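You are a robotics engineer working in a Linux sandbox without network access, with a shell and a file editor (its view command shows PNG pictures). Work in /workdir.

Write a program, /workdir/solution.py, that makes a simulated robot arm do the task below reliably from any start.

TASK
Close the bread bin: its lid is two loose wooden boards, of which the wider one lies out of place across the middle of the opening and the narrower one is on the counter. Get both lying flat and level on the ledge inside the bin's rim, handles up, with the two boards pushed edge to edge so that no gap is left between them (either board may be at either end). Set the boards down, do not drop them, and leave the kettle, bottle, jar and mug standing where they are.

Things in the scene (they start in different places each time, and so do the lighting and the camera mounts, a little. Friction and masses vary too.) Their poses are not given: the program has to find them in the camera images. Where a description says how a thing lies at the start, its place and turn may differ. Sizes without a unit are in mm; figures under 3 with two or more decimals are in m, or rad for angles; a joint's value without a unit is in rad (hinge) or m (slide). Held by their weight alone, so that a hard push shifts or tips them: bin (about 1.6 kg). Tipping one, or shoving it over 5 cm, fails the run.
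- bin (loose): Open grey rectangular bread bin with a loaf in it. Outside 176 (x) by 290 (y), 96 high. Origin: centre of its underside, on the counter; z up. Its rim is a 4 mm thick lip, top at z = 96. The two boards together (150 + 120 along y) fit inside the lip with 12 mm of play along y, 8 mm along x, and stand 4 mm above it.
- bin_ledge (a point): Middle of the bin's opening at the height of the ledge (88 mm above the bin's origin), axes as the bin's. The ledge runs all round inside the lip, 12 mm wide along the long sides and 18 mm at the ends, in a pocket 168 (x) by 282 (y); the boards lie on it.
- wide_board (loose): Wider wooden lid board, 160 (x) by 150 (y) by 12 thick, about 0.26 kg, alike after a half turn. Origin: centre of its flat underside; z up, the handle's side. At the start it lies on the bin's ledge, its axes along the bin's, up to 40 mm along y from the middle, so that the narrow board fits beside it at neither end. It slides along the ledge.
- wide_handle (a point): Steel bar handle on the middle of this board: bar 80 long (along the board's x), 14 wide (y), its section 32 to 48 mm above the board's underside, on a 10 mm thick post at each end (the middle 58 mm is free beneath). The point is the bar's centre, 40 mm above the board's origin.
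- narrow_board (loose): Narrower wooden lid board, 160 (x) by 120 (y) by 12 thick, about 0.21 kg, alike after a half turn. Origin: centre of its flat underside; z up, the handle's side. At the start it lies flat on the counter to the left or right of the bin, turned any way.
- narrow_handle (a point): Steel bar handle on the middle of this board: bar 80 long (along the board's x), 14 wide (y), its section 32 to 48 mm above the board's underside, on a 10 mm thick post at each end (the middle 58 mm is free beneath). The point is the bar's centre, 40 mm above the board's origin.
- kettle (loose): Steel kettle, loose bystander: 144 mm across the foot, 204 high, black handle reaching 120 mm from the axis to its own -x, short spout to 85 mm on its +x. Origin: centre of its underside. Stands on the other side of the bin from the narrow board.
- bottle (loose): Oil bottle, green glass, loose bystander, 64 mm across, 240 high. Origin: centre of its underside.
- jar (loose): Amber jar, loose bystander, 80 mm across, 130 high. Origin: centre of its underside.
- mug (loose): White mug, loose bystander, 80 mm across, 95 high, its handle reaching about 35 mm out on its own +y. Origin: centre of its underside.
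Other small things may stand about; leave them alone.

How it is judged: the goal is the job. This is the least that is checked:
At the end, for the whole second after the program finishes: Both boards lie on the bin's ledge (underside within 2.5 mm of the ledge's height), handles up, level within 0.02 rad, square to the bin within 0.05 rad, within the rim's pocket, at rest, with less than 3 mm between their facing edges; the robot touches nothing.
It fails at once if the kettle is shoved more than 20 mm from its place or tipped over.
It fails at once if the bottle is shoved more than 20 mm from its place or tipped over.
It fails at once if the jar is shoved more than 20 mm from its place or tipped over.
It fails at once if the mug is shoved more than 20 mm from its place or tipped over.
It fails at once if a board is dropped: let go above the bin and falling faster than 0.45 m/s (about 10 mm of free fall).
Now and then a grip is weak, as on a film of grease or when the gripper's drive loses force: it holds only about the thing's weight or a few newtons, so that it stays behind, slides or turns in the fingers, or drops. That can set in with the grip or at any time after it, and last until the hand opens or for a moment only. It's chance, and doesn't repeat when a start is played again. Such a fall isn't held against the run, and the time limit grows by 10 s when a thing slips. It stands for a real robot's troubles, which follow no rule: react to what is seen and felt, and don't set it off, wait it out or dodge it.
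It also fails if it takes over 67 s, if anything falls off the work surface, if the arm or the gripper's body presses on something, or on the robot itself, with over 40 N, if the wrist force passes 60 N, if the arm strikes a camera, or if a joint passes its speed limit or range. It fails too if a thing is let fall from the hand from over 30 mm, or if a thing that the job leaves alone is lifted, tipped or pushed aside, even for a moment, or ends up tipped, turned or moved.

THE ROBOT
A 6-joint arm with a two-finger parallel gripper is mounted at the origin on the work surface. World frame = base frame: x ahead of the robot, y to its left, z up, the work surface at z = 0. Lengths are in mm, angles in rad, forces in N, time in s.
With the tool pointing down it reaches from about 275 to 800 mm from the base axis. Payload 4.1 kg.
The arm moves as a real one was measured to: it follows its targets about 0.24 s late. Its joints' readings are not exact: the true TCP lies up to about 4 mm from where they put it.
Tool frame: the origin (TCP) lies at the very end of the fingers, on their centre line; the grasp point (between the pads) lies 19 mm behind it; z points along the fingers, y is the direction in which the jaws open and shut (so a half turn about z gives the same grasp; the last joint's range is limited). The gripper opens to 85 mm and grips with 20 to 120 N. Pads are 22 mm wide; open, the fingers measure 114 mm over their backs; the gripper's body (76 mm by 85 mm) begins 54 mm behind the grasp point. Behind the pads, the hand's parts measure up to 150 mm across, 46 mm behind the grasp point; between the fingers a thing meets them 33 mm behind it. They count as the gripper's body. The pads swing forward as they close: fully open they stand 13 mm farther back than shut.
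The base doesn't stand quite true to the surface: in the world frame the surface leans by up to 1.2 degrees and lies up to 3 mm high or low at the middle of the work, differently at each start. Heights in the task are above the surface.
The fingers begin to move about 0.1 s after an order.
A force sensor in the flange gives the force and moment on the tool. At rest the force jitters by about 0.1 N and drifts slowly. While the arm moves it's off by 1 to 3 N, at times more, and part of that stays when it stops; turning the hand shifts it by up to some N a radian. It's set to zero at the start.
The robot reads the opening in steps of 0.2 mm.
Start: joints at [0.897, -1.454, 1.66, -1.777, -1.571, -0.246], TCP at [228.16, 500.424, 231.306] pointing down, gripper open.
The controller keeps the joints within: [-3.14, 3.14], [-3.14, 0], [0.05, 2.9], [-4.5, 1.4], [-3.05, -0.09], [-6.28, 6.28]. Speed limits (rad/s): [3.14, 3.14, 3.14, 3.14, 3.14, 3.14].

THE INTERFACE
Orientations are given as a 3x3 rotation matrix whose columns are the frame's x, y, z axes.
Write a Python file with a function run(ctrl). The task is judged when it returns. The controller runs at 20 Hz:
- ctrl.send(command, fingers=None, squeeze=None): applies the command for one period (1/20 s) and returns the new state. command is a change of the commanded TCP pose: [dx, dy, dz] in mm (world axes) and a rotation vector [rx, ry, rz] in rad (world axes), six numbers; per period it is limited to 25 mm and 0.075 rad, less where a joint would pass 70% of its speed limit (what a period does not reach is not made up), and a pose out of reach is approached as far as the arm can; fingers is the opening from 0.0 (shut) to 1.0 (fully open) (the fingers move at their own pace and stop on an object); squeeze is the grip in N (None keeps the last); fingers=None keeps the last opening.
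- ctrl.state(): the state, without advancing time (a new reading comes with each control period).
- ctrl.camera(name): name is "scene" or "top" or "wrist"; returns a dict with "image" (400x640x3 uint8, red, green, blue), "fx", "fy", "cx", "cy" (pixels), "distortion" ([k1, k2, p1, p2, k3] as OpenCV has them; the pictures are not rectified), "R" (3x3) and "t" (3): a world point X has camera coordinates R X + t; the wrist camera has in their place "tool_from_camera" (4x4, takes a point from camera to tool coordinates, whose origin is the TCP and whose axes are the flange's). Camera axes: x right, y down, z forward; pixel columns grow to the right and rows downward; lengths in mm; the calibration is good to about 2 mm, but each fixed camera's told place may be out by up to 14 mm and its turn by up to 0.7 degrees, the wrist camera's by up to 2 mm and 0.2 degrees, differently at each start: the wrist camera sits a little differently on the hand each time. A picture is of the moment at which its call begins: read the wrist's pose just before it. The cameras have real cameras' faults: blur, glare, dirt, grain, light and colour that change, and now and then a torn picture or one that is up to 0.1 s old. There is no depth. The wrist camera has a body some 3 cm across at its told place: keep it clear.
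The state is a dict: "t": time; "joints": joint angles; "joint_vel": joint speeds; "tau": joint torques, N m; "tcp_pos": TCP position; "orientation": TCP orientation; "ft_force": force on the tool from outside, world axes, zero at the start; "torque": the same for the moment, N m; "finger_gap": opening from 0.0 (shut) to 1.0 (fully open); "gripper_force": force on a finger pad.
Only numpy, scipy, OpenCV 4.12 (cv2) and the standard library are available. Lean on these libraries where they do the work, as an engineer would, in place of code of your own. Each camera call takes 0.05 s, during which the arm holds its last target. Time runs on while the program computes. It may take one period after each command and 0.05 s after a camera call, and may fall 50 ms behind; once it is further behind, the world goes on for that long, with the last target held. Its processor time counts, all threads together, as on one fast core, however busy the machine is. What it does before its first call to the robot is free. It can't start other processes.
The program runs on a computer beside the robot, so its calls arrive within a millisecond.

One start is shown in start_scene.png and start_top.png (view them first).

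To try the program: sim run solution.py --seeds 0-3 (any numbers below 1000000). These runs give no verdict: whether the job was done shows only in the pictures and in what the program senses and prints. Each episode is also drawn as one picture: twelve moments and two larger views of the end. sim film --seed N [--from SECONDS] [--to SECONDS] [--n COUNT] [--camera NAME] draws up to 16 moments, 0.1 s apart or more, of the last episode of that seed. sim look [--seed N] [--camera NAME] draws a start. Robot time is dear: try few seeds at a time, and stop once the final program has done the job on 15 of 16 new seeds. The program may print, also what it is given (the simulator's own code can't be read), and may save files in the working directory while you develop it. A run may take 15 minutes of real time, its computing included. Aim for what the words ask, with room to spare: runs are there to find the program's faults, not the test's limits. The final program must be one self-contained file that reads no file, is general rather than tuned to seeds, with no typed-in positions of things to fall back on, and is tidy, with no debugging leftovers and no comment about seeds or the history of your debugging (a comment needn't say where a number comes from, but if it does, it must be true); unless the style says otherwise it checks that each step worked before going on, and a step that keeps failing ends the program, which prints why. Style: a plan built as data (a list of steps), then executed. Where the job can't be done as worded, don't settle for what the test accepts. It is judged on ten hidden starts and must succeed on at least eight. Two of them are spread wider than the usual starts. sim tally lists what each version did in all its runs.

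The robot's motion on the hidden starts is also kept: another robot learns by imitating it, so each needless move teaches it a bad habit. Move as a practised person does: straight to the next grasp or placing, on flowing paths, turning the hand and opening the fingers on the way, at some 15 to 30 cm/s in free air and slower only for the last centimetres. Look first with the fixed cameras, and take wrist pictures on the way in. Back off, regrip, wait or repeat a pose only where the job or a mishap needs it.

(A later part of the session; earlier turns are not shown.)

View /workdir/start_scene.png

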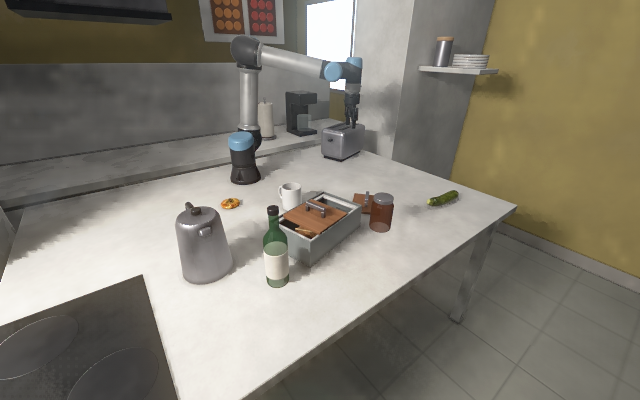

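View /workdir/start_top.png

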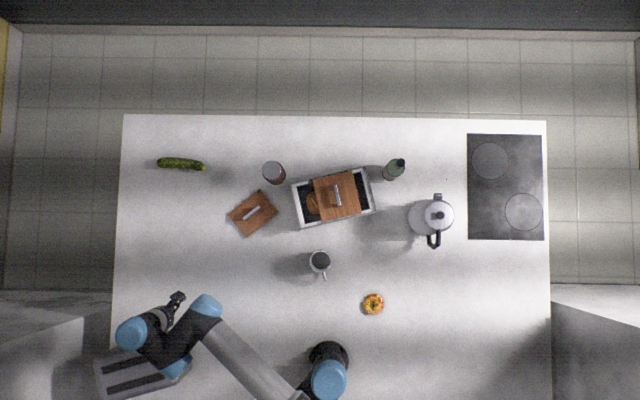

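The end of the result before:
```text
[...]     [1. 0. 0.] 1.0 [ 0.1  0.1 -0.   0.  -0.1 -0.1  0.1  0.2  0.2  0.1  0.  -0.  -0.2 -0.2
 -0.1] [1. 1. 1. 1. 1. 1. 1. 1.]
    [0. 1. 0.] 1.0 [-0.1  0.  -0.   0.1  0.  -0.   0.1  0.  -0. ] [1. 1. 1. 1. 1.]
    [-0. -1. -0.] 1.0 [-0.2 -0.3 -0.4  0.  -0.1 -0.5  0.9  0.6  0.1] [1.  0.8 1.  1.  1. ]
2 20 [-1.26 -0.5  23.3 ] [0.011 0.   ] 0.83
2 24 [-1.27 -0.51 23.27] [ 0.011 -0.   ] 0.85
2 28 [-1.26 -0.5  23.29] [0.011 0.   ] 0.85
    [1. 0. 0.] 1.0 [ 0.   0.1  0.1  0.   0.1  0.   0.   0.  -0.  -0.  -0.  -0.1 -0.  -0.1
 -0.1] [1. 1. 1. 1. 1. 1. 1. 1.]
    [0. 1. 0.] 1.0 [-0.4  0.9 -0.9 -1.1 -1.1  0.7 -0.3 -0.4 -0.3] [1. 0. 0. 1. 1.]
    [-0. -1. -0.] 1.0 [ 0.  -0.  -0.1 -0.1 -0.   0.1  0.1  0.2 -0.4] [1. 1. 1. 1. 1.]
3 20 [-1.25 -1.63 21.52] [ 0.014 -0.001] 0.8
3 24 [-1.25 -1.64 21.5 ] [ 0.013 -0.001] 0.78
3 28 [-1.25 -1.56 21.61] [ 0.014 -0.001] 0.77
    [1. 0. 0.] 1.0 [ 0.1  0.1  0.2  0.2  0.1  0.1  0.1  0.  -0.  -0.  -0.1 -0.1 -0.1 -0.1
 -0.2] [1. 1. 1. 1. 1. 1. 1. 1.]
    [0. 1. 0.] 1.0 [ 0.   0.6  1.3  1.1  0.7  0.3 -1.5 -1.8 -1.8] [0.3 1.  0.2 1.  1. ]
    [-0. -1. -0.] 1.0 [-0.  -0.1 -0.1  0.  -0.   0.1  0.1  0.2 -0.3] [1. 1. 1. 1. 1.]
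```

```bash
cd /workdir; cat > solution.py <<'E'
"""Close the bread bin: slide the wide board to one end, lay the narrow one beside it, push them together.

The top camera gives rough places, wrist pictures taken on the way in give exact ones, and the force sensor
ends each set-down. The job is a list of steps made from what is seen (make_plan). A step that does not work
raises Mishap; the robot then frees its hand, looks again and makes a new list.
Units are mm, rad, N and s. A pose is a 4x4 matrix, in the world frame unless said otherwise.
"""
from collections import Counter, deque, namedtuple
from functools import partial
from itertools import product

import cv2
import numpy as np
from scipy.ndimage import gaussian_filter1d, uniform_filter1d
from scipy.spatial.transform import Rotation

cv2.setNumThreads(1)

# The things: half sizes and heights
BOARD_X, BOARD_TOP = 80.0, 12.0
BOARD_Y = {"wide": 75.0, "narrow": 60.0}
BAR_X, BAR_Y, BAR_BOTTOM, BAR_TOP = 40.0, 7.0, 32.0, 48.0
RIM_X, RIM_Y, RIM_Z = 88.0, 145.0, 96.0
POCKET_X, POCKET_Y, LEDGE_Z = 84.0, 141.0, 88.0
OPENING_X, OPENING_Y = 72.0, 123.0
BOTTLE = ((32.0, 185.0), (17.0, 240.0))     # radius and height of the body and of the neck
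EDGE_INSET = 1.0                            # edges show about this far inside their true place

# The robot
PERIOD = 0.05
STROKE = 85.0
OPEN_GAP = 48.0
SQUEEZE = 60.0
SPEED, ACCELERATION, TURN_RATE = 290.0, 750.0, 1.2
TOUCH_SPEED, TOUCH_FORCE, BUMP_FORCE = 12.0, 4.5, 15.0
HAND_BALLS = np.array([[0, 30, -10, 16], [0, -30, -10, 16], [0, 45, -65, 28], [0, -45, -65, 28],
                       [0, 0, -110, 50], [77, -18, -141, 25], [0, 0, -200, 50]], float)  # tool x, y, z, radius

# The job
GRIP_HEIGHT = 22.0          # fingertips above a board's underside
END_GAP = 3.0               # left between the wide board and the end of the pocket
PUSH_THROUGH = 2.0          # how far the narrow board shoves the wide one, so that their edges meet
CARRY_Z = 150.0             # a carried board's underside clears the rim, the mug, the jar and the other handle
OVER_ALL_Z = 275.0          # clears the bottle too
GOOD_FIT = 0.75
TRIES = 3

X, Y, Z = np.eye(3)


class Mishap(Exception):
    """A step did not work."""


# ---------------------------------------------------------------- geometry

def pose(position=(0, 0, 0), turn=(0, 0, 0)):
    T = np.eye(4)
    T[:3, :3] = cv2.Rodrigues(np.asarray(turn, float))[0]
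    T[:3, 3] = position
    return T


def apply(T, points):
    return np.asarray(points, float) @ T[:3, :3].T + T[:3, 3]


def between(A, B):
    """Pose B in the frame of pose A."""
    return np.linalg.inv(A) @ B


def rotvec(T):
    return Rotation.from_matrix(T[:3, :3]).as_rotvec()


def change(A, B):
    """The shift and the turn, in world axes, that take pose A to pose B."""
    return np.concatenate([B[:3, 3] - A[:3, 3], rotvec(B[:3, :3] @ A[:3, :3].T)])


def changed(T, step):
    """Pose T after a shift and a turn about its own origin, both in world axes."""
    return pose(T[:3, 3] + step[:3], step[3:]) @ pose(-T[:3, 3]) @ T


def yaw_of(T):
    return np.arctan2(T[1, 0], T[0, 0])


def tilt_of(T):
    return np.arccos(np.clip(T[2, 2], -1, 1))


def length(v):
    return np.linalg.norm(v, axis=-1)


def grid(xs, ys, z):
    gx, gy = np.meshgrid(xs, ys, indexing="ij")
    return np.dstack([gx, gy, np.full_like(gx, z)])


def facing(T, other):
    """T or its half turn, whichever has its x axis nearer to that of the other pose."""
    return T if T[:3, 0] @ other[:3, 0] >= 0 else T @ HALF_TURN


def median_pose(poses):
    return changed(poses[-1], np.median([change(poses[-1], T) for T in poses], 0))


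HALF_TURN = pose(turn=np.pi * Z)
GRIP = pose(GRIP_HEIGHT * Z, np.pi * X)     # the tool in the frame of the board it grips, and the reverse


# ---------------------------------------------------------------- vision

# A straight edge: points along it in the thing's own frame, the direction across it in which the picture's
# value falls, which map of the picture that is, and how much the edge counts.
Edge = namedtuple("Edge", "points across channel weight")
Fit = namedtuple("Fit", "pose quality")
LIGHT, WOOD, GREEN = range(3)
SIDES = (X, -X, Y, -Y)

# How far a fit may stray from its first guess: along, then about, the thing's own x, y and z
LYING = (30, 30, 20, 0.02, 0.02, 0.3)
AT_KNOWN_HEIGHT = (30, 30, 0.05, 0.001, 0.001, 0.3)
ANY_WAY = (50, 50, 50, 0.5, 0.5, 0.5)
JUST_GRIPPED = (10, 2, 10, 0.001, 0.05, 0.01)
BETWEEN_PADS = (10, 0.1, 10, 0.001, 0.1, 0.002)


class View:
    """One picture with its camera's pose, as white-balanced maps of brightness, wood colour and green."""

    def __init__(self, shot, tool=None):
        self.shot, self.tool = shot, tool
        if tool is None:
            self.from_world = np.vstack([np.column_stack([shot["R"], shot["t"]]), [0, 0, 0, 1]])
        else:
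            self.from_world = np.linalg.inv(tool @ shot["tool_from_camera"])
        self.eye = np.linalg.inv(self.from_world)[:3, 3]
        rgb = cv2.GaussianBlur(shot["image"].astype(np.float32), (0, 0), 0.7)
        some = rgb[::8, ::8].reshape(-1, 3)
        greys = some[(some.min(1) > 0.68 * some.max(1)) & (some.min(1) > 12)]
        white = np.median(greys, 0) if len(greys) > 50 else np.full(3, max(some.mean(), 12.0))
        self.maps = cv2.transform(rgb, np.array([[1 / 3, 1 / 3, 1 / 3], [1, -0.5, -0.5], [-0.5, 1, -0.5]]) / white)

    def project(self, points):
        c = apply(self.from_world, points)
        depth = np.maximum(c[..., 2], 1.0)
        x, y = c[..., 0] / depth, c[..., 1] / depth
        k1, k2, p1, p2, k3 = self.shot["distortion"]
        r = np.minimum(x * x + y * y, 2.0)
        radial = 1 + r * (k1 + r * (k2 + r * k3))
        u = x * radial + 2 * p1 * x * y + p2 * (r + 2 * x * x)
        v = y * radial + 2 * p2 * x * y + p1 * (r + 2 * y * y)
        return np.stack([self.shot["fx"] * u + self.shot["cx"], self.shot["fy"] * v + self.shot["cy"]], -1)

    def sample(self, points):
        """The three maps' values at a 2-D array of world points."""
        pixels = self.project(points).astype(np.float32)
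        return cv2.split(cv2.remap(self.maps, pixels, None, cv2.INTER_LINEAR, borderMode=cv2.BORDER_REPLICATE))

    def sees(self, points):
        """Which points are inside the picture and not behind the robot's own fingers."""
        u, v = np.moveaxis(self.project(points), -1, 0)
        height, width = self.maps.shape[:2]
        seen = (u > 4) & (u < width - 5) & (v > 4) & (v < height - 5)
        if self.tool is not None:
            tip_u, tip_v = self.project(apply(self.tool, 14 * X))
            seen &= (v < tip_v) | (abs(u - tip_u) > 105 + 1.6 * (v - tip_v))
        return seen

    def half_pixel(self, point):
        """The size of half a pixel at a point."""
        return 0.5 * length(point - self.eye) / self.shot["fx"]

    def at_height(self, point, z):
        """Where the line of sight through a point meets the height z."""
        return self.eye + (point - self.eye) * (z - self.eye[2]) / (point[2] - self.eye[2])


def side_points(side, half_x, half_y, z, spacing=5.0):
    """Points along one side of a rectangle, short of its corners."""
    out, half = (half_x, half_y) if side[0] else (half_y, half_x)
    along = np.linspace(4 - half, half - 4, int(2 * half / spacing))
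    return side * out + along[:, None] * (Y if side[0] else X) + z * Z


def board_edges(name, eye):
    """The outline of a board, and that of its bar against the wood, as seen from eye (in the board's frame)."""
    edges = []
    for side in SIDES:
        flank_shows = eye @ side > (BOARD_X if side[0] else BOARD_Y[name])
        z = 0 if flank_shows else BOARD_TOP
        edges.append(Edge(side_points(side, BOARD_X - EDGE_INSET, BOARD_Y[name] - EDGE_INSET, z), side, WOOD, 1.0))
    for side in (Y, -Y):
        z = BAR_BOTTOM if eye @ side > BAR_Y else BAR_TOP
        edges.append(Edge(side_points(side, BAR_X - 8, BAR_Y, z, 6.0), -side, WOOD, 0.1))
    return edges


def bin_edges(eye):
    """The inside of the pale ledge and the outside of the darker lip, as seen from eye (in the bin's frame)."""
    edges = []
    for side in SIDES:
        inner = side_points(side, OPENING_X - EDGE_INSET, OPENING_Y - EDGE_INSET, LEDGE_Z)
        edges.append(Edge(inner, -side, LIGHT, 1.0))
        if eye @ side < (RIM_X if side[0] else RIM_Y):
            outer = side_points(side, RIM_X - EDGE_INSET, RIM_Y - EDGE_INSET, RIM_Z, 8.0)
            edges.append(Edge(outer, -side, LIGHT, 0.3))
    return edges


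def visible(view, T, edges, boards):
    """The edges of a thing at pose T, cut down to what is in view and not at or behind one of the boards."""
    points = apply(T, np.vstack([edge.points for edge in edges]))
    free = view.sees(points)
    for name, board in boards.items():
        p, eye = (apply(np.linalg.inv(board), q) for q in (points, view.eye))
        for z in (0, BOARD_TOP):
            hit = eye + (p - eye) * ((z - eye[2]) / (p[:, 2:] - eye[2]))
            free &= (abs(hit[:, 0]) > BOARD_X + 4) | (abs(hit[:, 1]) > BOARD_Y[name] + 4) | (p[:, 2] > BAR_BOTTOM - 2)
    masks = np.split(free, np.cumsum([len(edge.points) for edge in edges])[:-1])
    return [edge._replace(points=edge.points[mask]) for edge, mask in zip(edges, masks) if mask.sum() > 3]


def contrast(view, T, edge, offsets):
    """How sharply the picture falls across an edge: one row for each point, one column for each offset."""
    maps = view.sample(apply(T, edge.points[:, None] + edge.across * offsets[:, None]))
    fall = -gaussian_filter1d(maps[edge.channel], 2.0, axis=1, order=1, mode="nearest")
    return 7 * fall / (maps[LIGHT].mean(1, keepdims=True) + 0.15)


def trace_edge(view, T, edge, reach, step):
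    """Vote for the best straight line within reach of an edge; return each point's offset and trust."""
    span = int(reach / step) + 4
    offsets = step * np.arange(-span, span + 1)
    strength = contrast(view, T, edge, offsets)
    rows = np.arange(len(strength))
    along = length(edge.points - edge.points[0])
    slants = np.outer(np.linspace(-0.6, 0.6, 9) * span / BOARD_X, along - along.mean())
    columns = np.clip(np.rint(slants[..., None]).astype(int) + np.arange(len(offsets)), 0, 2 * span)
    votes = np.sqrt(np.maximum(strength, 0))[rows[:, None], columns].sum(1) * np.exp(-0.3 * (offsets / reach) ** 2)
    slant, middle = np.unravel_index(votes.argmax(), votes.shape)
    near = np.clip(columns[slant, :, middle, None] + np.arange(-3, 4), 1, 2 * span - 1)
    best = near[rows, strength[rows[:, None], near].argmax(1)]
    before, peak, after = (strength[rows, best + k] for k in (-1, 0, 1))
    fraction = np.clip(0.5 * (after - before) / np.maximum(2 * peak - before - after, 1e-6), -1, 1)
    return offsets[best] + step * fraction, np.clip((peak - 0.03) / 0.12, 0, 1)


def fit_edges(view, edges_from, guess, reaches, doubt, boards):
    """Move a pose from its guess until the model's edges lie on the picture's, searching ever less far.
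    The quality is the weighted share of the visible edge points that found their edge."""
    T, stiffness = guess, np.diag(1 / np.square(doubt))
    for reach in reaches:
        eye = apply(np.linalg.inv(T), view.eye)
        edges = visible(view, T, edges_from(eye), boards)
        if sum(len(edge.points) * edge.weight for edge in edges) < 20:
            return Fit(guess, 0.0)
        counts = [len(edge.points) for edge in edges]
        model = np.vstack([edge.points for edge in edges])
        across = np.repeat([edge.across for edge in edges], counts, 0)
        importance = np.repeat([edge.weight for edge in edges], counts)
        step = view.half_pixel(apply(T, model.mean(0)))
        offset, trust = np.hstack([trace_edge(view, T, edge, reach, step) for edge in edges])
        # Each point found, the edge's direction and the eye span a plane on which the model's point belongs.
        found = model + across * offset[:, None]
        normals = np.cross(np.cross(Z, across), found - eye)
        normals /= length(normals)[:, None]
        J = np.hstack([normals, np.cross(model, normals)])
        gap = np.sum(normals * (found - model), 1)
        strayed = change(np.eye(4), between(guess, T))
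        move = np.zeros(6)
        for scale in np.geomspace(max(reach, 3 * step), max(reach / 4, 2 * step), 4):
            weighted = J.T * (trust * importance / (1 + ((gap - J @ move) / scale) ** 2))
            move = np.linalg.solve(weighted @ J + stiffness, weighted @ gap - stiffness @ strayed)
        T = T @ pose(move[:3], move[3:])
    return Fit(T, float(np.average((abs(gap - J @ move) < 4 * step) & (trust > 0.25), weights=importance)))


def fit_board(view, name, guess, reaches, doubt, others=None):
    return fit_edges(view, partial(board_edges, name), guess, reaches, doubt, others or {})


def fit_bin(view, guess, boards):
    return fit_edges(view, bin_edges, guess, (8, 3), AT_KNOWN_HEIGHT, boards)


def peaks(points, score, count):
    """Indices of the highest peaks of a score on a grid of points, well apart."""
    score, found = score.copy(), []
    for _ in range(count):
        found.append(np.unravel_index(score.argmax(), score.shape))
        score[length(points - points[found[-1]]) < 70] = -np.inf
    return found


def find_bars(view, points, yaws, count):
    """The likeliest handle bars (bar-shaped holes in the wood colour) on a level grid of points, as poses."""
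    light, colour, _ = view.sample(points)
    wood = np.clip(colour / (light + 0.1), 0, 0.36)
    cell = length(points[1, 0] - points[0, 0])
    ticks = cell * np.arange(-(60 // cell), 60 // cell + 1)
    u, v = np.meshgrid(ticks, ticks, indexing="ij")
    scores = []
    for yaw in yaws:
        along, across = abs(u * np.cos(yaw) + v * np.sin(yaw)), v * np.cos(yaw) - u * np.sin(yaw)
        bar = (along < BAR_X - 2) & (abs(across) < BAR_Y - 1)
        ring = (along < 56) & (abs(across) < 30) & ((along > BAR_X + 6) | (abs(across) > BAR_Y + 5))
        left, right, hole = (cv2.filter2D(wood, -1, (mask / mask.sum()).astype(np.float32))
                             for mask in (ring & (across > 0), ring & (across < 0), bar))
        scores.append(np.minimum(left, right) - hole)
    which = np.argmax(scores, 0)
    best = np.max(scores, 0) * view.sees(points)
    return [pose(points[index], yaws[which[index]] * Z) for index in peaks(points, best, count)]


def board_under(view, bar, z, lean=(0, 0, 0)):
    """The board whose bar appears where `bar` does and lies as high as on a level board at height z."""
    T = bar.copy()
    T[:3, 3] = view.at_height(bar[:3, 3], z + BAR_TOP)
    return T @ pose(turn=lean) @ pose(-BAR_TOP * Z)


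def guess_bin(view, wide):
    """Roughly, the bin under the wide board: the place along the board's y where the ledge's ends show best."""
    step = view.half_pixel(wide[:3, 3])
    shifts = step * np.arange(-int(66 / step), int(66 / step) + 1)
    T = wide @ pose(-LEDGE_Z * Z)
    votes = 0
    for side in (Y, -Y):
        end = Edge(side_points(side, OPENING_X, OPENING_Y, LEDGE_Z), Y, LIGHT, 1.0)
        clear = abs(side[1] * OPENING_Y + shifts) > BOARD_Y["wide"] + 4
        votes += np.clip(-side[1] * contrast(view, T, end, shifts), 0, 1).mean(0) * clear
    return T @ pose(shifts[gaussian_filter1d(votes, 1.5 / step).argmax()] * Y)


def find_bottles(view, points):
    """Where the bottle may stand: round green spots at its shoulder's height with a dark cap above them."""
    shoulder = points + (BOTTLE[0][1] - 15 - points[0, 0, 2]) * Z
    cap = points + (BOTTLE[1][1] - 5 - points[0, 0, 2]) * Z
    light, colour, green = view.sample(shoulder)
    green = (green - 0.25 * abs(colour)) / (light + 0.1)
    light = view.sample(cap)[LIGHT]
    cell = length(points[1, 0] - points[0, 0])

    def spot(values, radius):
        return cv2.GaussianBlur(values, (0, 0), radius / cell) - cv2.GaussianBlur(values, (0, 0), 3 * radius / cell)
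    score = np.maximum(spot(green, 14), 0) * np.maximum(-spot(np.log(np.maximum(light, 0) + 0.3), 8), 0)
    return [points[index][:2] for index in peaks(points, score, 3) if score[index] > 0.4 * score.max()]


def search_board(view, name, others):
    """Find a board that may lie anywhere in a wrist picture, level or leaning."""
    ticks = np.arange(-260, 261, 5.0)
    middle = view.tool[:3, 3]
    bars = [bar for z in (0, LEDGE_Z) for bar in find_bars(
        view, grid(middle[0] + ticks, middle[1] + ticks, z + BAR_TOP), np.arange(16) * np.pi / 16, 2)]
    taken = [view.project(apply(T, BAR_TOP * Z)) for T in others.values()]
    bars = [bar for bar in bars if all(length(view.project(bar[:3, 3]) - pixel) > 25 for pixel in taken)]
    best = Fit(None, 0.0)
    for lean, bar in product([0 * Z] + [0.6 * side for side in SIDES], bars):
        guess = board_under(view, bar, max(bar[2, 3] - BAR_TOP, 60 * length(lean)), lean)
        fit = fit_board(view, name, guess, (24, 12, 6, 3), ANY_WAY, others)
        if fit.quality > best.quality and -15 < fit.pose[2, 3] < CARRY_Z:
            best = fit
        if best.quality > 0.93:
            break
    return best


def seam_width(view, wide, side):
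    """The width of the strip without wood colour along the wide board's edge on the given side of y."""
    step = view.half_pixel(wide[:3, 3])
    offsets = step * np.arange(-int(10 / step), int(20 / step))
    line = side_points(side * Y, BOARD_X - 5, BOARD_Y["wide"], BOARD_TOP)
    line = line[view.sees(apply(wide, line))]
    if len(line) < 8:
        return np.inf
    wood = np.median(view.sample(apply(wide, line[:, None] + side * Y * offsets[:, None]))[WOOD], 0)
    level = min(np.median(wood[offsets < -3]), np.median(wood[offsets > 13]))
    return step * np.count_nonzero(wood < 0.45 * level)


# ---------------------------------------------------------------- motion

Route = namedtuple("Route", "poses distance")


def make_route(start, goal, corners=(), turn_from=0.0, turn_until=0.0):
    """Poses from start to goal, rounding each corner (point, radius). The hand turns between turn_from mm
    after the start and turn_until mm before the goal."""
    points = [start[:3, 3], *(point for point, _ in corners), goal[:3, 3]]
    line = [points[0]]
    u = np.linspace(0, 1, 40)[:, None]
    for k, (corner, radius) in enumerate(corners):
        ends = []
        for neighbour, shared in ((points[k], k > 0), (points[k + 2], k < len(corners) - 1)):
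            room = max(length(neighbour - corner), 1e-6)
            ends.append(corner + (neighbour - corner) * min(radius / room, 0.5 if shared else 1.0))
        line.extend((1 - u) ** 2 * ends[0] + 2 * u * (1 - u) * corner + u ** 2 * ends[1])
    line = np.array(line + [points[-1]])
    along = np.concatenate([[0], np.cumsum(length(np.diff(line, axis=0)) + 1e-4)])
    distance = np.linspace(0, along[-1], 200)
    squeeze = min(1.0, 0.6 * along[-1] / max(turn_from + turn_until, 1e-6))
    share = np.interp(distance, [squeeze * turn_from, along[-1] - squeeze * turn_until], [0, 1])
    share = uniform_filter1d(share, 21, mode="nearest")
    share = (share - share[0]) / (share[-1] - share[0])
    poses = np.tile(np.eye(4), (len(distance), 1, 1))
    poses[:, :3, :3] = Rotation.from_rotvec(np.outer(share, change(start, goal)[3:])).as_matrix() @ start[:3, :3]
    poses[:, :3, 3] = np.column_stack([np.interp(distance, along, column) for column in line.T])
    return Route(poses, distance)


def speed_limits(route, slow_at_end):
    """The highest speed at each pose of a route, given its bends, the hand's turning and the stop at its end."""
    spacing = route.distance[1]
    bend = length(np.gradient(np.gradient(route.poses[:, :3, 3], spacing, axis=0), spacing, axis=0))
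    turning = np.linalg.norm(np.gradient(route.poses[:, :3, :3], spacing, axis=0), axis=(1, 2)) / np.sqrt(2)
    limit = np.min([np.sqrt(1.3 * ACCELERATION / (bend + 1e-9)), TURN_RATE / (turning + 1e-9),
                    np.minimum(SPEED, slow_at_end(route.distance[-1] - route.distance))], 0)
    for k in range(len(limit) - 2, -1, -1):
        limit[k] = min(limit[k], np.sqrt(limit[k + 1] ** 2 + 2 * ACCELERATION * spacing))
    return limit


def clearance(route, balls, bottles):
    """The least distance between the bottles and balls (x, y, z, radius) that move with the tool."""
    poses = route.poses[::3]
    centres = np.einsum("nij,bj->nbi", poses[:, :3, :3], balls[:, :3]) + poses[:, None, :3, 3]
    return min((np.min(np.maximum(length(centres[..., :2] - bottle) - radius, centres[..., 2] - height) - balls[:, 3])
                for bottle in bottles for radius, height in BOTTLE), default=np.inf)


class Robot:
    """The arm, its gripper and its cameras."""

    def __init__(self, ctrl):
        self.ctrl = ctrl
        self.state = ctrl.state()
        self.target = self.tool
        self.forces = deque([self.state["ft_force"]], maxlen=6)

    @property
    def tool(self):
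        T = pose(self.state["tcp_pos"])
        T[:3, :3] = self.state["orientation"]
        return T

    @property
    def gap(self):
        return STROKE * self.state["finger_gap"]

    @property
    def holds_bar(self):
        return abs(self.gap - 2 * BAR_Y) < 3.5

    def send(self, target=None, gap=None, squeeze=None):
        """Command one period; without a target the last one is held."""
        target = self.target if target is None else target
        self.forces.append(self.state["ft_force"])
        self.state = self.ctrl.send(change(self.target, target), None if gap is None else gap / STROKE, squeeze)
        self.target = target

    def wait(self, done, seconds, **fingers):
        for _ in range(round(seconds / PERIOD)):
            if done():
                return True
            self.send(**fingers)
        return done()

    def settle(self, tolerance):
        """Let the arm catch up with its target; if it stops short, it is aimed again from where it is."""
        def arrived():
            return length(self.tool[:3, 3] - goal[:3, 3]) < tolerance
        goal = self.target
        if not self.wait(arrived, 0.9):
            self.target = self.tool
            if length(change(self.tool, goal)[:3]) < 20:
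                self.send(goal)
            if not self.wait(arrived, 0.9):
                raise Mishap("the arm does not reach its target")

    def halt(self):
        """Stop where the arm is now, taking back the lead that its target has."""
        rest = change(self.target, self.tool)
        periods = int(max(length(rest[:3]) / 20, length(rest[3:]) / 0.06)) + 1
        for _ in range(periods):
            self.send(changed(self.target, rest / periods))

    def look(self):
        self.state = self.ctrl.state()
        return View(self.ctrl.camera("wrist"), self.tool)

    def follow(self, route, gap=None, watch=None, every=4, press=None, overrun=0.0):
        """Follow a route smoothly. watch() is called every few periods and may return a better goal, to which
        the route is bent. With `press` (a direction) the route's last `overrun` mm lie past an expected
        contact: the arm then creeps, and stops when it feels it. Returns whether it did."""
        if press is None:
            limits = speed_limits(route, lambda left: 30 + 5.0 * left)
        else:
            limits = speed_limits(route, lambda left: TOUCH_SPEED + 3.5 * np.maximum(left - overrun - 2, 0))
        total, goal = route.distance[-1], route.poses[-1]
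        bend, wanted = np.zeros(6), np.zeros(6)
        done, speed, periods, untouched = 0.0, 0.0, 0, None
        for periods in range(1, 400):
            speed = min(speed + ACCELERATION * PERIOD, np.interp(done + speed * PERIOD / 2, route.distance, limits))
            done = min(done + speed * PERIOD, total)
            index = min(int(done / route.distance[1]), len(route.poses) - 2)
            A, B = route.poses[index:index + 2]
            bend += np.clip(0.3 * (wanted - bend), [-4] * 3 + [-0.012] * 3, [4] * 3 + [0.012] * 3)
            self.send(changed(changed(A, change(A, B) * (done / route.distance[1] - index)), bend), gap)

            force, usual = self.state["ft_force"], np.median(self.forces, 0)
            left = length(goal[:3, 3] + wanted[:3] - self.tool[:3, 3])
            if press is not None and untouched is None and left < overrun + 14 and total - done < overrun + 14:
                untouched = usual
            if untouched is not None and (untouched - force) @ press > TOUCH_FORCE:
                self.halt()
                return True
            if length(force - usual) > BUMP_FORCE:
                self.halt()
                raise Mishap("the hand bumped into something")
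            if done >= total and length(wanted[:3] - bend[:3]) < 0.2 and (press is None or left < 0.7):
                return False
            better = watch(periods % every == 0) if watch else None
            if better is not None:
                wanted = change(goal, better)
        raise Mishap("a move does not come to its end")


# ---------------------------------------------------------------- the job

class Job:
    """What is known of the scene, and the steps that act on it."""

    def __init__(self, ctrl):
        self.robot = Robot(ctrl)
        self.bin = None
        self.boards = {}        # where each board last lay
        self.bottles = []
        self.end = 1            # the end of the bin's y to which the wide board goes
        self.rough = set()      # boards seen by the top camera only
        self.held = None        # the gripped board's name
        self.hold = None        # and its pose in the tool's frame
        self.in_work = "wide"
        self.seam = np.inf

    # ------------------------------------------------------------ what is known

    def others(self, name):
        return {other: T for other, T in self.boards.items() if other != name}

    def in_bin(self, T):
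        return between(self.bin, facing(T, self.bin))

    def seated(self, name):
        """Whether a board lies level and square on the ledge."""
        T = self.in_bin(self.boards[name])
        return (abs(T[2, 3] - LEDGE_Z) < 4 and tilt_of(T) < 0.035 and abs(yaw_of(T)) < 0.05
                and abs(T[0, 3]) < POCKET_X - BOARD_X + 3 and abs(T[1, 3]) < POCKET_Y - BOARD_Y[name] + 3)

    def wide_edge(self):
        """The wide board's inner edge, measured along the bin towards the wide board's end."""
        return self.end * self.in_bin(self.boards["wide"])[1, 3] - BOARD_Y["wide"]

    def room_for_narrow(self):
        return POCKET_Y + self.wide_edge() - 2 * BOARD_Y["narrow"]

    def closed(self):
        return self.seated("wide") and self.seated("narrow") and self.seam < 2.0

    def place_for(self, name):
        if name == "wide":
            y = POCKET_Y - END_GAP - BOARD_Y["wide"]
        else:
            y = (self.wide_edge() - POCKET_Y) / 2
        return self.bin @ pose([0, self.end * y, LEDGE_Z])

    def centred_hold(self):
        """The held board in the tool's frame. The pads centre it and square it, whatever the picture says."""
        x, _, z = self.hold[:3, 3]
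        return pose([x, 0, z], -np.arcsin(self.hold[2, 0]) * Y) @ pose(turn=np.pi * X)

    def safest(self, routes, balls):
        """The first of the routes that keeps well clear of the bottle, or else the clearest."""
        clear = np.array([clearance(route, balls, self.bottles) for route in routes])
        return routes[np.argmax(clear >= min(30, clear.max() - 3))]

    def arcs(self, goal, heights, rise, fall):
        """Routes up, across and down to a goal at each height: direct, then swerving to either side.
        rise and fall are the radii of the first and the last bend."""
        start = self.robot.target
        a, b = start[:3, 3], goal[:3, 3]
        across = np.cross(Z, b - a)
        routes = []
        for height, swerve in product(heights, (0, 60, -60)):
            height = max(height, a[2], b[2])
            up, over = np.append(a[:2], height), np.append(b[:2], height)
            corners = [(up, rise), (over, fall)]
            if swerve:
                corners.insert(1, ((up + over) / 2 + swerve * across / max(length(across), 1.0), 100.0))
            routes.append(make_route(start, goal, corners, max(height - a[2] - rise, 0), height - b[2] - fall))
        return routes

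    # ------------------------------------------------------------ steps

    def survey(self):
        """Find both boards, the bin and the bottle, roughly, with the top camera."""
        view = View(self.robot.ctrl.camera("top"))
        points = grid(np.arange(150, 900, 5.0), np.arange(-650, 650, 5.0), LEDGE_Z)
        bars = find_bars(view, points, np.arange(20) * np.pi / 20, 3)
        wides, bins, narrows = [], [], []
        for bar in bars:
            wides.append(fit_board(view, "wide", board_under(view, bar, LEDGE_Z), (14, 7), AT_KNOWN_HEIGHT))
            bins.append(fit_bin(view, guess_bin(view, wides[-1].pose), {"wide": wides[-1].pose}))
            narrows.append(fit_board(view, "narrow", board_under(view, bar, 0), (14, 7), AT_KNOWN_HEIGHT))
        pairs = [(w, n) for w, n in product(range(len(bars)), repeat=2)
                 if length(bars[w][:3, 3] - bars[n][:3, 3]) > RIM_X + BOARD_Y["narrow"]]
        if not pairs:
            raise Mishap("the top camera does not show two boards")
        w, n = max(pairs, key=lambda p: wides[p[0]].quality + bins[p[0]].quality + narrows[p[1]].quality
                   - 0.1 * sum(p))
        if min(wides[w].quality, narrows[n].quality) < 0.55:
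            raise Mishap("the top camera does not show both boards clearly")
        self.boards = {"wide": wides[w].pose, "narrow": narrows[n].pose}
        self.rough = set(self.boards)
        self.bin = facing(bins[w].pose, np.eye(4))
        self.bottles = find_bottles(view, points)
        self.end = -1 if self.in_bin(self.boards["narrow"])[1, 3] > 0 else 1

    def see_board(self, view, name, guess, others):
        """Fit a board near its guess; one that is only roughly known is first found by its bar."""
        if name in self.rough:
            ticks = np.arange(-110, 111, 5.0)
            points = grid(guess[0, 3] + ticks, guess[1, 3] + ticks, guess[2, 3] + BAR_TOP)
            bar = find_bars(view, points, [yaw_of(guess)], 1)[0]
            guess = pose(board_under(view, bar, guess[2, 3])[:3, 3] - guess[:3, 3]) @ guess
        return fit_board(view, name, guess, (14, 5, 3), LYING, others)

    def adopt_first_sight(self, wide):
        """Carry what the top camera saw along with the error that it turns out to have at the wide board."""
        shift = wide[:3, 3] - self.boards["wide"][:3, 3]
        self.bottles = [bottle + shift[:2] for bottle in self.bottles]
        self.bin = facing(wide, self.bin) @ np.linalg.inv(self.in_bin(self.boards["wide"]))
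        self.boards["narrow"] = pose(shift) @ self.boards["narrow"]

    def reach(self, name):
        """Bring the open fingers round a board's bar, steering by wrist pictures taken on the way."""
        robot = self.robot
        self.in_work = name
        board = facing(self.boards[name], self.bin)
        start, goals = robot.target, [board @ GRIP, board @ HALF_TURN @ GRIP]
        if length(board[:2, 3] - start[:2, 3]) < 25:
            goal = facing(board, start) @ GRIP
            route = make_route(start, goal, [(apply(goal, -min(40, start[2, 3] - goal[2, 3]) * Z), 30.0)])
        else:
            heights = (max(board[2, 3] + 150, 200), OVER_ALL_Z)
            route = self.safest([route for goal in goals for route in self.arcs(goal, heights, 55, 75)], HAND_BALLS)
        board = route.poses[-1] @ GRIP
        seen, bins_from_board = [], []
        others = {} if self.rough else self.others(name)

        def watch(may_look):
            away = apply(np.linalg.inv(median_pose(seen[-3:]) if seen else board), robot.tool[:3, 3])
            if away[2] < GRIP_HEIGHT + 60 and length(away[:2]) < 50 and name in self.rough:
                robot.halt()
                raise Mishap(f"the wrist camera does not show the {name} board")
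            if not may_look or length(away[:2]) > 130 or away[2] < GRIP_HEIGHT + 45:
                return None
            view = robot.look()
            fit = self.see_board(view, name, median_pose(seen[-3:]) if seen else board, others)
            if fit.quality < GOOD_FIT:
                return None
            if name == "wide" and name in self.rough:
                self.adopt_first_sight(fit.pose)
            self.rough.discard(name)
            seen.append(fit.pose)
            if name == "wide":
                guess = facing(fit.pose, self.bin) @ pose(-LEDGE_Z * Z)
                guess = guess_bin(view, guess @ pose(LEDGE_Z * Z))
                bin_fit = fit_bin(view, guess, {"wide": fit.pose})
                if bin_fit.quality > 0.6:
                    bins_from_board.append(between(fit.pose, bin_fit.pose))
            self.boards[name] = median_pose(seen[-3:])
            return self.boards[name] @ GRIP

        robot.follow(route, OPEN_GAP, watch, every=3)
        if name == "wide" and seen:
            if not bins_from_board:
                raise Mishap("the wrist camera does not show the bin")
            self.bin = self.boards[name] @ median_pose(bins_from_board)
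        robot.settle(6.0)

    def see_hold(self, guess, doubt):
        """Fit the held board in the tool's frame."""
        view = View(self.robot.ctrl.camera("wrist"), np.eye(4))
        return fit_board(view, self.held, guess, (8, 3), doubt)

    def grip(self, name):
        """Close on the bar and see how the board sits in the hand."""
        robot = self.robot
        robot.wait(lambda: robot.gap < 2 * BAR_Y + 3, 1.0, gap=0.0, squeeze=SQUEEZE)
        robot.send()
        if not robot.holds_bar:
            raise Mishap(f"the fingers missed the {name} board's bar")
        self.held = name
        self.hold = facing(between(robot.tool, self.boards[name]), GRIP)
        fit = self.see_hold(self.hold, JUST_GRIPPED)
        if fit.quality > GOOD_FIT:
            self.hold = fit.pose

    def set_down(self, place, watch_grip=True):
        """Take the held board to a place and lower it until it is felt to land."""
        robot, name = self.robot, self.held
        overrun, up = 5.0, place[:3, 2]
        start, first_hold = robot.target, self.hold
        place = facing(place, start @ self.hold)
        if name == "narrow" and self.in_bin(place)[2, 3] > LEDGE_Z / 2 and not self.seated(name):
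            place = facing(place, self.bin)

        def goal():
            return pose(-overrun * up) @ place @ np.linalg.inv(self.centred_hold())

        near = length(goal()[:2, 3] - start[:2, 3]) < 25
        sliding = self.seated(name) and start[2, 3] < goal()[2, 3] + overrun + 5
        if sliding:
            corners = [(start[:3, 3] + 2.5 * up, 12.0), (goal()[:3, 3] + (overrun + 2.5) * up, 4.0)]
            route = make_route(start, goal(), corners, 0, overrun + 10)
        elif near and start[2, 3] > goal()[2, 3] + overrun + 20:
            route = make_route(start, goal(), [(np.append(goal()[:2, 3], start[2, 3]), 15.0)], 0, overrun + 15)
        else:
            outline = np.vstack([side_points(side, BOARD_X, BOARD_Y[name], 0, 20.0) for side in SIDES])
            balls = np.vstack([HAND_BALLS, np.column_stack([apply(self.hold, outline), np.full(len(outline), 4)])])
            heights = [z + GRIP_HEIGHT + self.bin[2, 3] for z in (CARRY_Z, OVER_ALL_Z)]
            route = self.safest(self.arcs(goal(), heights, 45, 32), balls)
        holds = [self.hold] * 2

        def watch(may_look):
            if not robot.holds_bar:
                robot.halt()
                raise Mishap(f"the {name} board slipped out of the fingers")
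            if not may_look or sliding or robot.target[2, 3] < goal()[2, 3] + 25 > start[2, 3] + 25:
                return None
            fit = self.see_hold(holds[-1], BETWEEN_PADS)
            if fit.quality < GOOD_FIT:
                return None
            holds.append(fit.pose)
            slid = change(first_hold, fit.pose)
            over_start = length(robot.target[:2, 3] - start[:2, 3]) < 25
            if watch_grip and over_start and (length(slid[:3]) > 5 or length(slid[3:]) > 0.08):
                self.hold = fit.pose
                robot.halt()
                raise Mishap(f"the {name} board slides in the fingers")
            self.hold = median_pose(holds[-3:])
            return goal()

        felt = robot.follow(route, watch=watch, every=5, press=-up, overrun=overrun)
        if not felt:
            fit = self.see_hold(self.hold, BETWEEN_PADS)
            self.hold = fit.pose if fit.quality > GOOD_FIT else self.hold
        return between(place, robot.tool @ self.centred_hold())

    def put_in_place(self, name):
        """Set the held board on the ledge."""
        off = self.set_down(self.place_for(name))
        if abs(off[2, 3]) > 4.5 or length(off[:2, 3]) > 4:
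            raise Mishap(f"the {name} board did not land on the ledge")
        self.boards[name] = self.robot.tool @ self.centred_hold()

    def push_together(self):
        """Slide the narrow board along the ledge until it has met the wide one."""
        robot = self.robot
        towards = self.end * self.bin[:3, 1]
        seam = self.wide_edge() - self.end * self.in_bin(self.boards["narrow"])[1, 3] - BOARD_Y["narrow"]
        travel = max(seam, 0) + PUSH_THROUGH
        robot.send(pose(0.3 * Z) @ robot.target)
        robot.wait(lambda: False, 0.1)
        start = robot.target
        robot.follow(make_route(start, pose(travel * towards) @ start), press=towards, overrun=PUSH_THROUGH)
        self.boards["narrow"] = robot.tool @ self.centred_hold()
        shove = (robot.tool[:3, 3] - start[:3, 3]) @ towards - seam
        self.boards["wide"] = pose(max(shove, 0) * towards) @ self.boards["wide"]
        if shove < -2:
            raise Mishap("the narrow board stuck short of the wide one")

    def open_hand(self):
        if not self.robot.wait(lambda: self.robot.gap > 2 * BAR_Y + 10, 1.0, gap=OPEN_GAP):
            raise Mishap("the fingers do not open")
        self.held = None

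    def release(self, name):
        """Let go, and see that the board stays where it was put."""
        self.open_hand()
        if name == "wide":
            fit = fit_board(self.robot.look(), name, self.boards[name], (8, 3), LYING)
            if fit.quality < 0.6 or length(change(fit.pose, self.boards[name])[:2]) > 4:
                raise Mishap("the wide board is not where it was put")

    def rise_over(self, point, height):
        """Lift the empty hand, pointing down, to look at a point."""
        start = self.robot.target
        goal = pose(np.append(point[:2], height), yaw_of(start) * Z) @ pose(turn=np.pi * X)
        corner = np.append(start[:2, 3], height)
        self.robot.follow(make_route(start, goal, [(corner, max(height - start[2, 3] - 40, 20))], 40), OPEN_GAP)
        self.robot.settle(2.0)

    def see_lid(self, view):
        """Refit the bin and both boards near where they are thought to be; return the boards not found."""
        bin_fit = fit_bin(view, self.bin, self.boards)
        if bin_fit.quality > GOOD_FIT and not self.seated("narrow"):
            self.bin = bin_fit.pose
        missing = []
        for name in self.boards:
            fit = fit_board(view, name, self.boards[name], (10, 5, 3), LYING, self.others(name))
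            if fit.quality > GOOD_FIT:
                self.boards[name] = fit.pose
            else:
                missing.append(name)
        self.seam = seam_width(view, facing(self.boards["wide"], self.bin), -self.end)
        return missing

    def inspect(self):
        """Draw the hand up and away, and check the lid from above."""
        self.rise_over(self.bin[:3, 3], self.bin[2, 3] + 235)
        for _ in range(TRIES):
            if not self.see_lid(self.robot.look()) and self.closed():
                return
        raise Mishap("the lid is not shut")

    def recover(self):
        """Put down what is still held, then find again the board that was being worked on."""
        robot, name = self.robot, self.in_work
        if self.held and robot.holds_bar:
            self.set_down(self.boards[name], watch_grip=False)
        robot.send(gap=OPEN_GAP)
        self.open_hand()
        self.seam = np.inf
        over_board = length(robot.tool[:2, 3] - self.boards[name][:2, 3]) < 25
        if over_board and not self.rough and self.in_bin(self.boards[name])[2, 3] < LEDGE_Z / 2:
            robot.settle(2.0)
            fit = fit_board(robot.look(), name, self.boards[name], (10, 5, 3), LYING)
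            if fit.quality > 0.9:
                self.boards[name] = fit.pose
                return
        for point in (robot.target[:3, 3], self.bin[:3, 3], self.boards[name][:3, 3]):
            self.rise_over(point, OVER_ALL_Z)
            for _ in range(2):
                view = robot.look()
                missing = self.see_lid(view)
                if name in missing:
                    fit = search_board(view, name, self.others(name))
                    if fit.quality < GOOD_FIT:
                        continue
                    if name == "wide" and name in self.rough:
                        self.adopt_first_sight(fit.pose)
                    self.boards[name] = fit.pose
                self.rough.discard(name)
                return
        raise Mishap(f"the {name} board cannot be found lying handle up")


# ---------------------------------------------------------------- the plan

Step = namedtuple("Step", "action arguments", defaults=[()])

SLIDE_WIDE = [
    Step(Job.reach, ("wide",)),
    Step(Job.grip, ("wide",)),
    Step(Job.put_in_place, ("wide",)),
    Step(Job.release, ("wide",)),
]
FIT_NARROW = [
    Step(Job.reach, ("narrow",)),
    Step(Job.grip, ("narrow",)),
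    Step(Job.put_in_place, ("narrow",)),
    Step(Job.push_together),
    Step(Job.release, ("narrow",)),
    Step(Job.inspect),
]


def make_plan(job):
    """The steps that are still needed, going by what is known of the scene."""
    if not job.boards:
        return [Step(Job.survey)]
    if job.closed():
        return []
    wide_in_the_way = not job.seated("narrow") and job.room_for_narrow() < 6
    return (SLIDE_WIDE if wide_in_the_way or not job.seated("wide") else []) + FIT_NARROW


def run(ctrl):
    job, failures = Job(ctrl), Counter()
    plan = make_plan(job)
    while plan:
        step, plan = plan[0], plan[1:]
        try:
            step.action(job, *step.arguments)
        except Mishap as mishap:
            failures[step] += 1
            print(f"{job.robot.state['t']:.1f} s, {step.action.__name__}: {mishap}")
            if failures[step] > TRIES:
                print(f"Giving up: this step has failed {failures[step]} times.")
                return
            plan = [Step(Job.recover)] if job.boards else []
        plan = plan or make_plan(job)
    print("The lid is shut.")
E
cat > t3.py <<'E'
import pickle,time,glob
from solution import *
class C:
    def __init__(s,d):s.d=d
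    def state(s):return dict(tcp_pos=np.zeros(3),orientation=np.eye(3),ft_force=np.zeros(3))
    def camera(s,n):return s.d
ims=[]
for k in range(12):
  for key in('top','top2'):
    d=pickle.load(open(f'd/c{k}.pk','rb'))[key];j=Job(C(d));t=time.time();j.survey();t=time.time()-t
    print(k,[(T[:2,3].round().tolist(),round(yaw_of(T),2)) for T in(j.bin,*j.boards.values())],j.in_bin(j.boards['wide'])[:2,3].round(),np.array(j.bottles).tolist(),round(t,2))
  v=View(d);im=d['image'][...,::-1].copy();im=cv2.resize(im,None,fx=2,fy=2)
  def poly(T,x,y,z):cv2.polylines(im,[(v.project(apply(T,[[x,y,z],[x,-y,z],[-x,-y,z],[-x,y,z]]))*2+.5).astype(np.int32)],True,(0,255,0))
  poly(j.bin,88,145,96);poly(j.boards['wide'],80,75,12);poly(j.boards['narrow'],80,60,12)
  for b in j.bottles: cv2.circle(im,tuple((v.project(np.append(b,235))*2).astype(int).tolist()),10,(0,0,255))
  ims.append(im[230:580,300:960])
cv2.imwrite('m.png',np.vstack([np.hstack(ims[i:i+3]) for i in range(0,12,3)]))
E
OMP_NUM_THREADS=1 python t3.py
```

View /workdir/m.png

```text
0 [([606.0, 4.0], np.float64(-0.35)), ([618.0, 34.0], np.float64(2.8)), ([561.0, -282.0], np.float64(1.28))] [ 2. 33.] [[720.0, 475.0], [730.0, 580.0], [700.0, -205.0]] 0.42
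0 [([606.0, 4.0], np.float64(-0.35)), ([618.0, 34.0], np.float64(2.8)), ([561.0, -282.0], np.float64(1.28))] [ 2. 33.] [[720.0, 475.0], [730.0, 580.0], [700.0, -205.0]] 0.37
1 [([606.0, -56.0], np.float64(0.32)), ([607.0, -63.0], np.float64(0.31)), ([605.0, 222.0], np.float64(0.07))] [-1. -8.] [[705.0, 595.0], [790.0, 150.0], [705.0, 525.0]] 0.33
1 [([606.0, -56.0], np.float64(0.32)), ([607.0, -63.0], np.float64(0.31)), ([606.0, 222.0], np.float64(0.07))] [-1. -8.] [[705.0, 595.0], [790.0, 150.0], [705.0, 525.0]] 0.33
2 [([657.0, -96.0], np.float64(0.06)), ([656.0, -101.0], np.float64(0.05)), ([532.0, -399.0], np.float64(1.53))] [-2. -6.] [[710.0, 575.0], [705.0, 465.0]] 0.35
2 [([657.0, -96.0], np.float64(0.06)), ([656.0, -101.0], np.float64(0.05)), ([532.0, -399.0], np.float64(1.53))] [-2. -6.] [[710.0, 575.0], [705.0, 465.0]] 0.33
3 [([714.0, -26.0], np.float64(-0.29)), ([720.0, -7.0], np.float64(2.85)), ([491.0, -326.0], np.float64(2.61))] [ 1. 20.] [[730.0, 590.0], [720.0, 480.0]] 0.38
3 [([714.0, -26.0], np.float64(-0.29)), ([720.0, -7.0], np.float64(2.84)), ([491.0, -326.0], np.float64(2.61))] [ 1. 20.] [[730.0, 590.0], [720.0, 480.0], [735.0, -250.0]] 0.35
4 [([701.0, -71.0], np.float64(-0.3)), ([699.0, -81.0], np.float64(2.84)), ([549.0, 282.0], np.float64(1.04))] [  1. -10.] [[710.0, 575.0], [710.0, 505.0], [780.0, 195.0]] 0.28
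4 [([701.0, -71.0], np.float64(-0.3)), ([699.0, -81.0], np.float64(2.84)), ([549.0, 282.0], np.float64(1.04))] [  1. -10.] [[710.0, 575.0], [710.0, 505.0], [780.0, 195.0]] 0.31
5 [([712.0, -63.0], np.float64(-0.19)), ([717.0, -32.0], np.float64(2.96)), ([480.0, 308.0], np.float64(2.5))] [-0. 31.] [[710.0, 575.0], [700.0, 470.0]] 0.34
5 [([712.0, -63.0], np.float64(-0.19)), ([717.0, -33.0], np.float64(2.96)), ([480.0, 308.0], np.float64(2.5))] [-0. 31.] [[710.0, 575.0], [700.0, 470.0]] 0.34
6 [([554.0, 65.0], np.float64(-0.16)), ([552.0, 55.0], np.float64(2.97)), ([456.0, -234.0], np.float64(1.22))] [ -1. -10.] [[720.0, 580.0], [720.0, 510.0]] 0.35
6 [([554.0, 65.0], np.float64(-0.16)), ([552.0, 55.0], np.float64(2.97)), ([456.0, -234.0], np.float64(1.22))] [ -1. -10.] [[720.0, 580.0], [720.0, 510.0]] 0.3
7 [([512.0, 131.0], np.float64(0.2)), ([515.0, 124.0], np.float64(0.2)), ([456.0, -321.0], np.float64(1.6))] [ 2. -8.] [[720.0, 575.0], [715.0, 465.0]] 0.37
7 [([512.0, 131.0], np.float64(0.2)), ([515.0, 124.0], np.float64(0.2)), ([456.0, -321.0], np.float64(1.6))] [ 2. -8.] [[720.0, 575.0], [715.0, 465.0]] 0.39
8 [([593.0, -62.0], np.float64(-0.08)), ([595.0, -50.0], np.float64(3.06)), ([554.0, -374.0], np.float64(0.48))] [ 1. 12.] [[710.0, 570.0], [705.0, 465.0], [765.0, -285.0]] 0.36
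8 [([593.0, -62.0], np.float64(-0.08)), ([595.0, -50.0], np.float64(3.06)), ([554.0, -374.0], np.float64(0.48))] [ 1. 12.] [[710.0, 570.0], [705.0, 465.0], [765.0, -285.0]] 0.31
9 [([570.0, -72.0], np.float64(0.19)), ([565.0, -39.0], np.float64(0.19)), ([347.0, -406.0], np.float64(1.27))] [ 1. 33.] [[730.0, 585.0], [720.0, 470.0]] 0.33
9 [([570.0, -72.0], np.float64(0.19)), ([565.0, -39.0], np.float64(0.2)), ([348.0, -406.0], np.float64(1.28))] [ 1. 33.] [[730.0, 585.0], [725.0, 475.0], [630.0, -125.0]] 0.33
10 [([685.0, -68.0], np.float64(-0.33)), ([695.0, -35.0], np.float64(2.81)), ([470.0, 392.0], np.float64(1.44))] [-1. 35.] [[695.0, 575.0], [685.0, 470.0], [705.0, 225.0]] 0.32
10 [([685.0, -68.0], np.float64(-0.33)), ([695.0, -35.0], np.float64(2.81)), ([470.0, 392.0], np.float64(1.44))] [-1. 35.] [[695.0, 575.0], [685.0, 470.0], [705.0, 225.0]] 0.34
11 [([619.0, 21.0], np.float64(-0.25)), ([612.0, -8.0], np.float64(2.9)), ([415.0, 297.0], np.float64(1.01))] [ -0. -30.] [[720.0, 585.0], [715.0, 475.0]] 0.37
11 [([619.0, 21.0], np.float64(-0.25)), ([612.0, -8.0], np.float64(2.9)), ([415.0, 297.0], np.float64(1.01))] [ -0. -30.] [[720.0, 585.0], [715.0, 475.0]] 0.32
```

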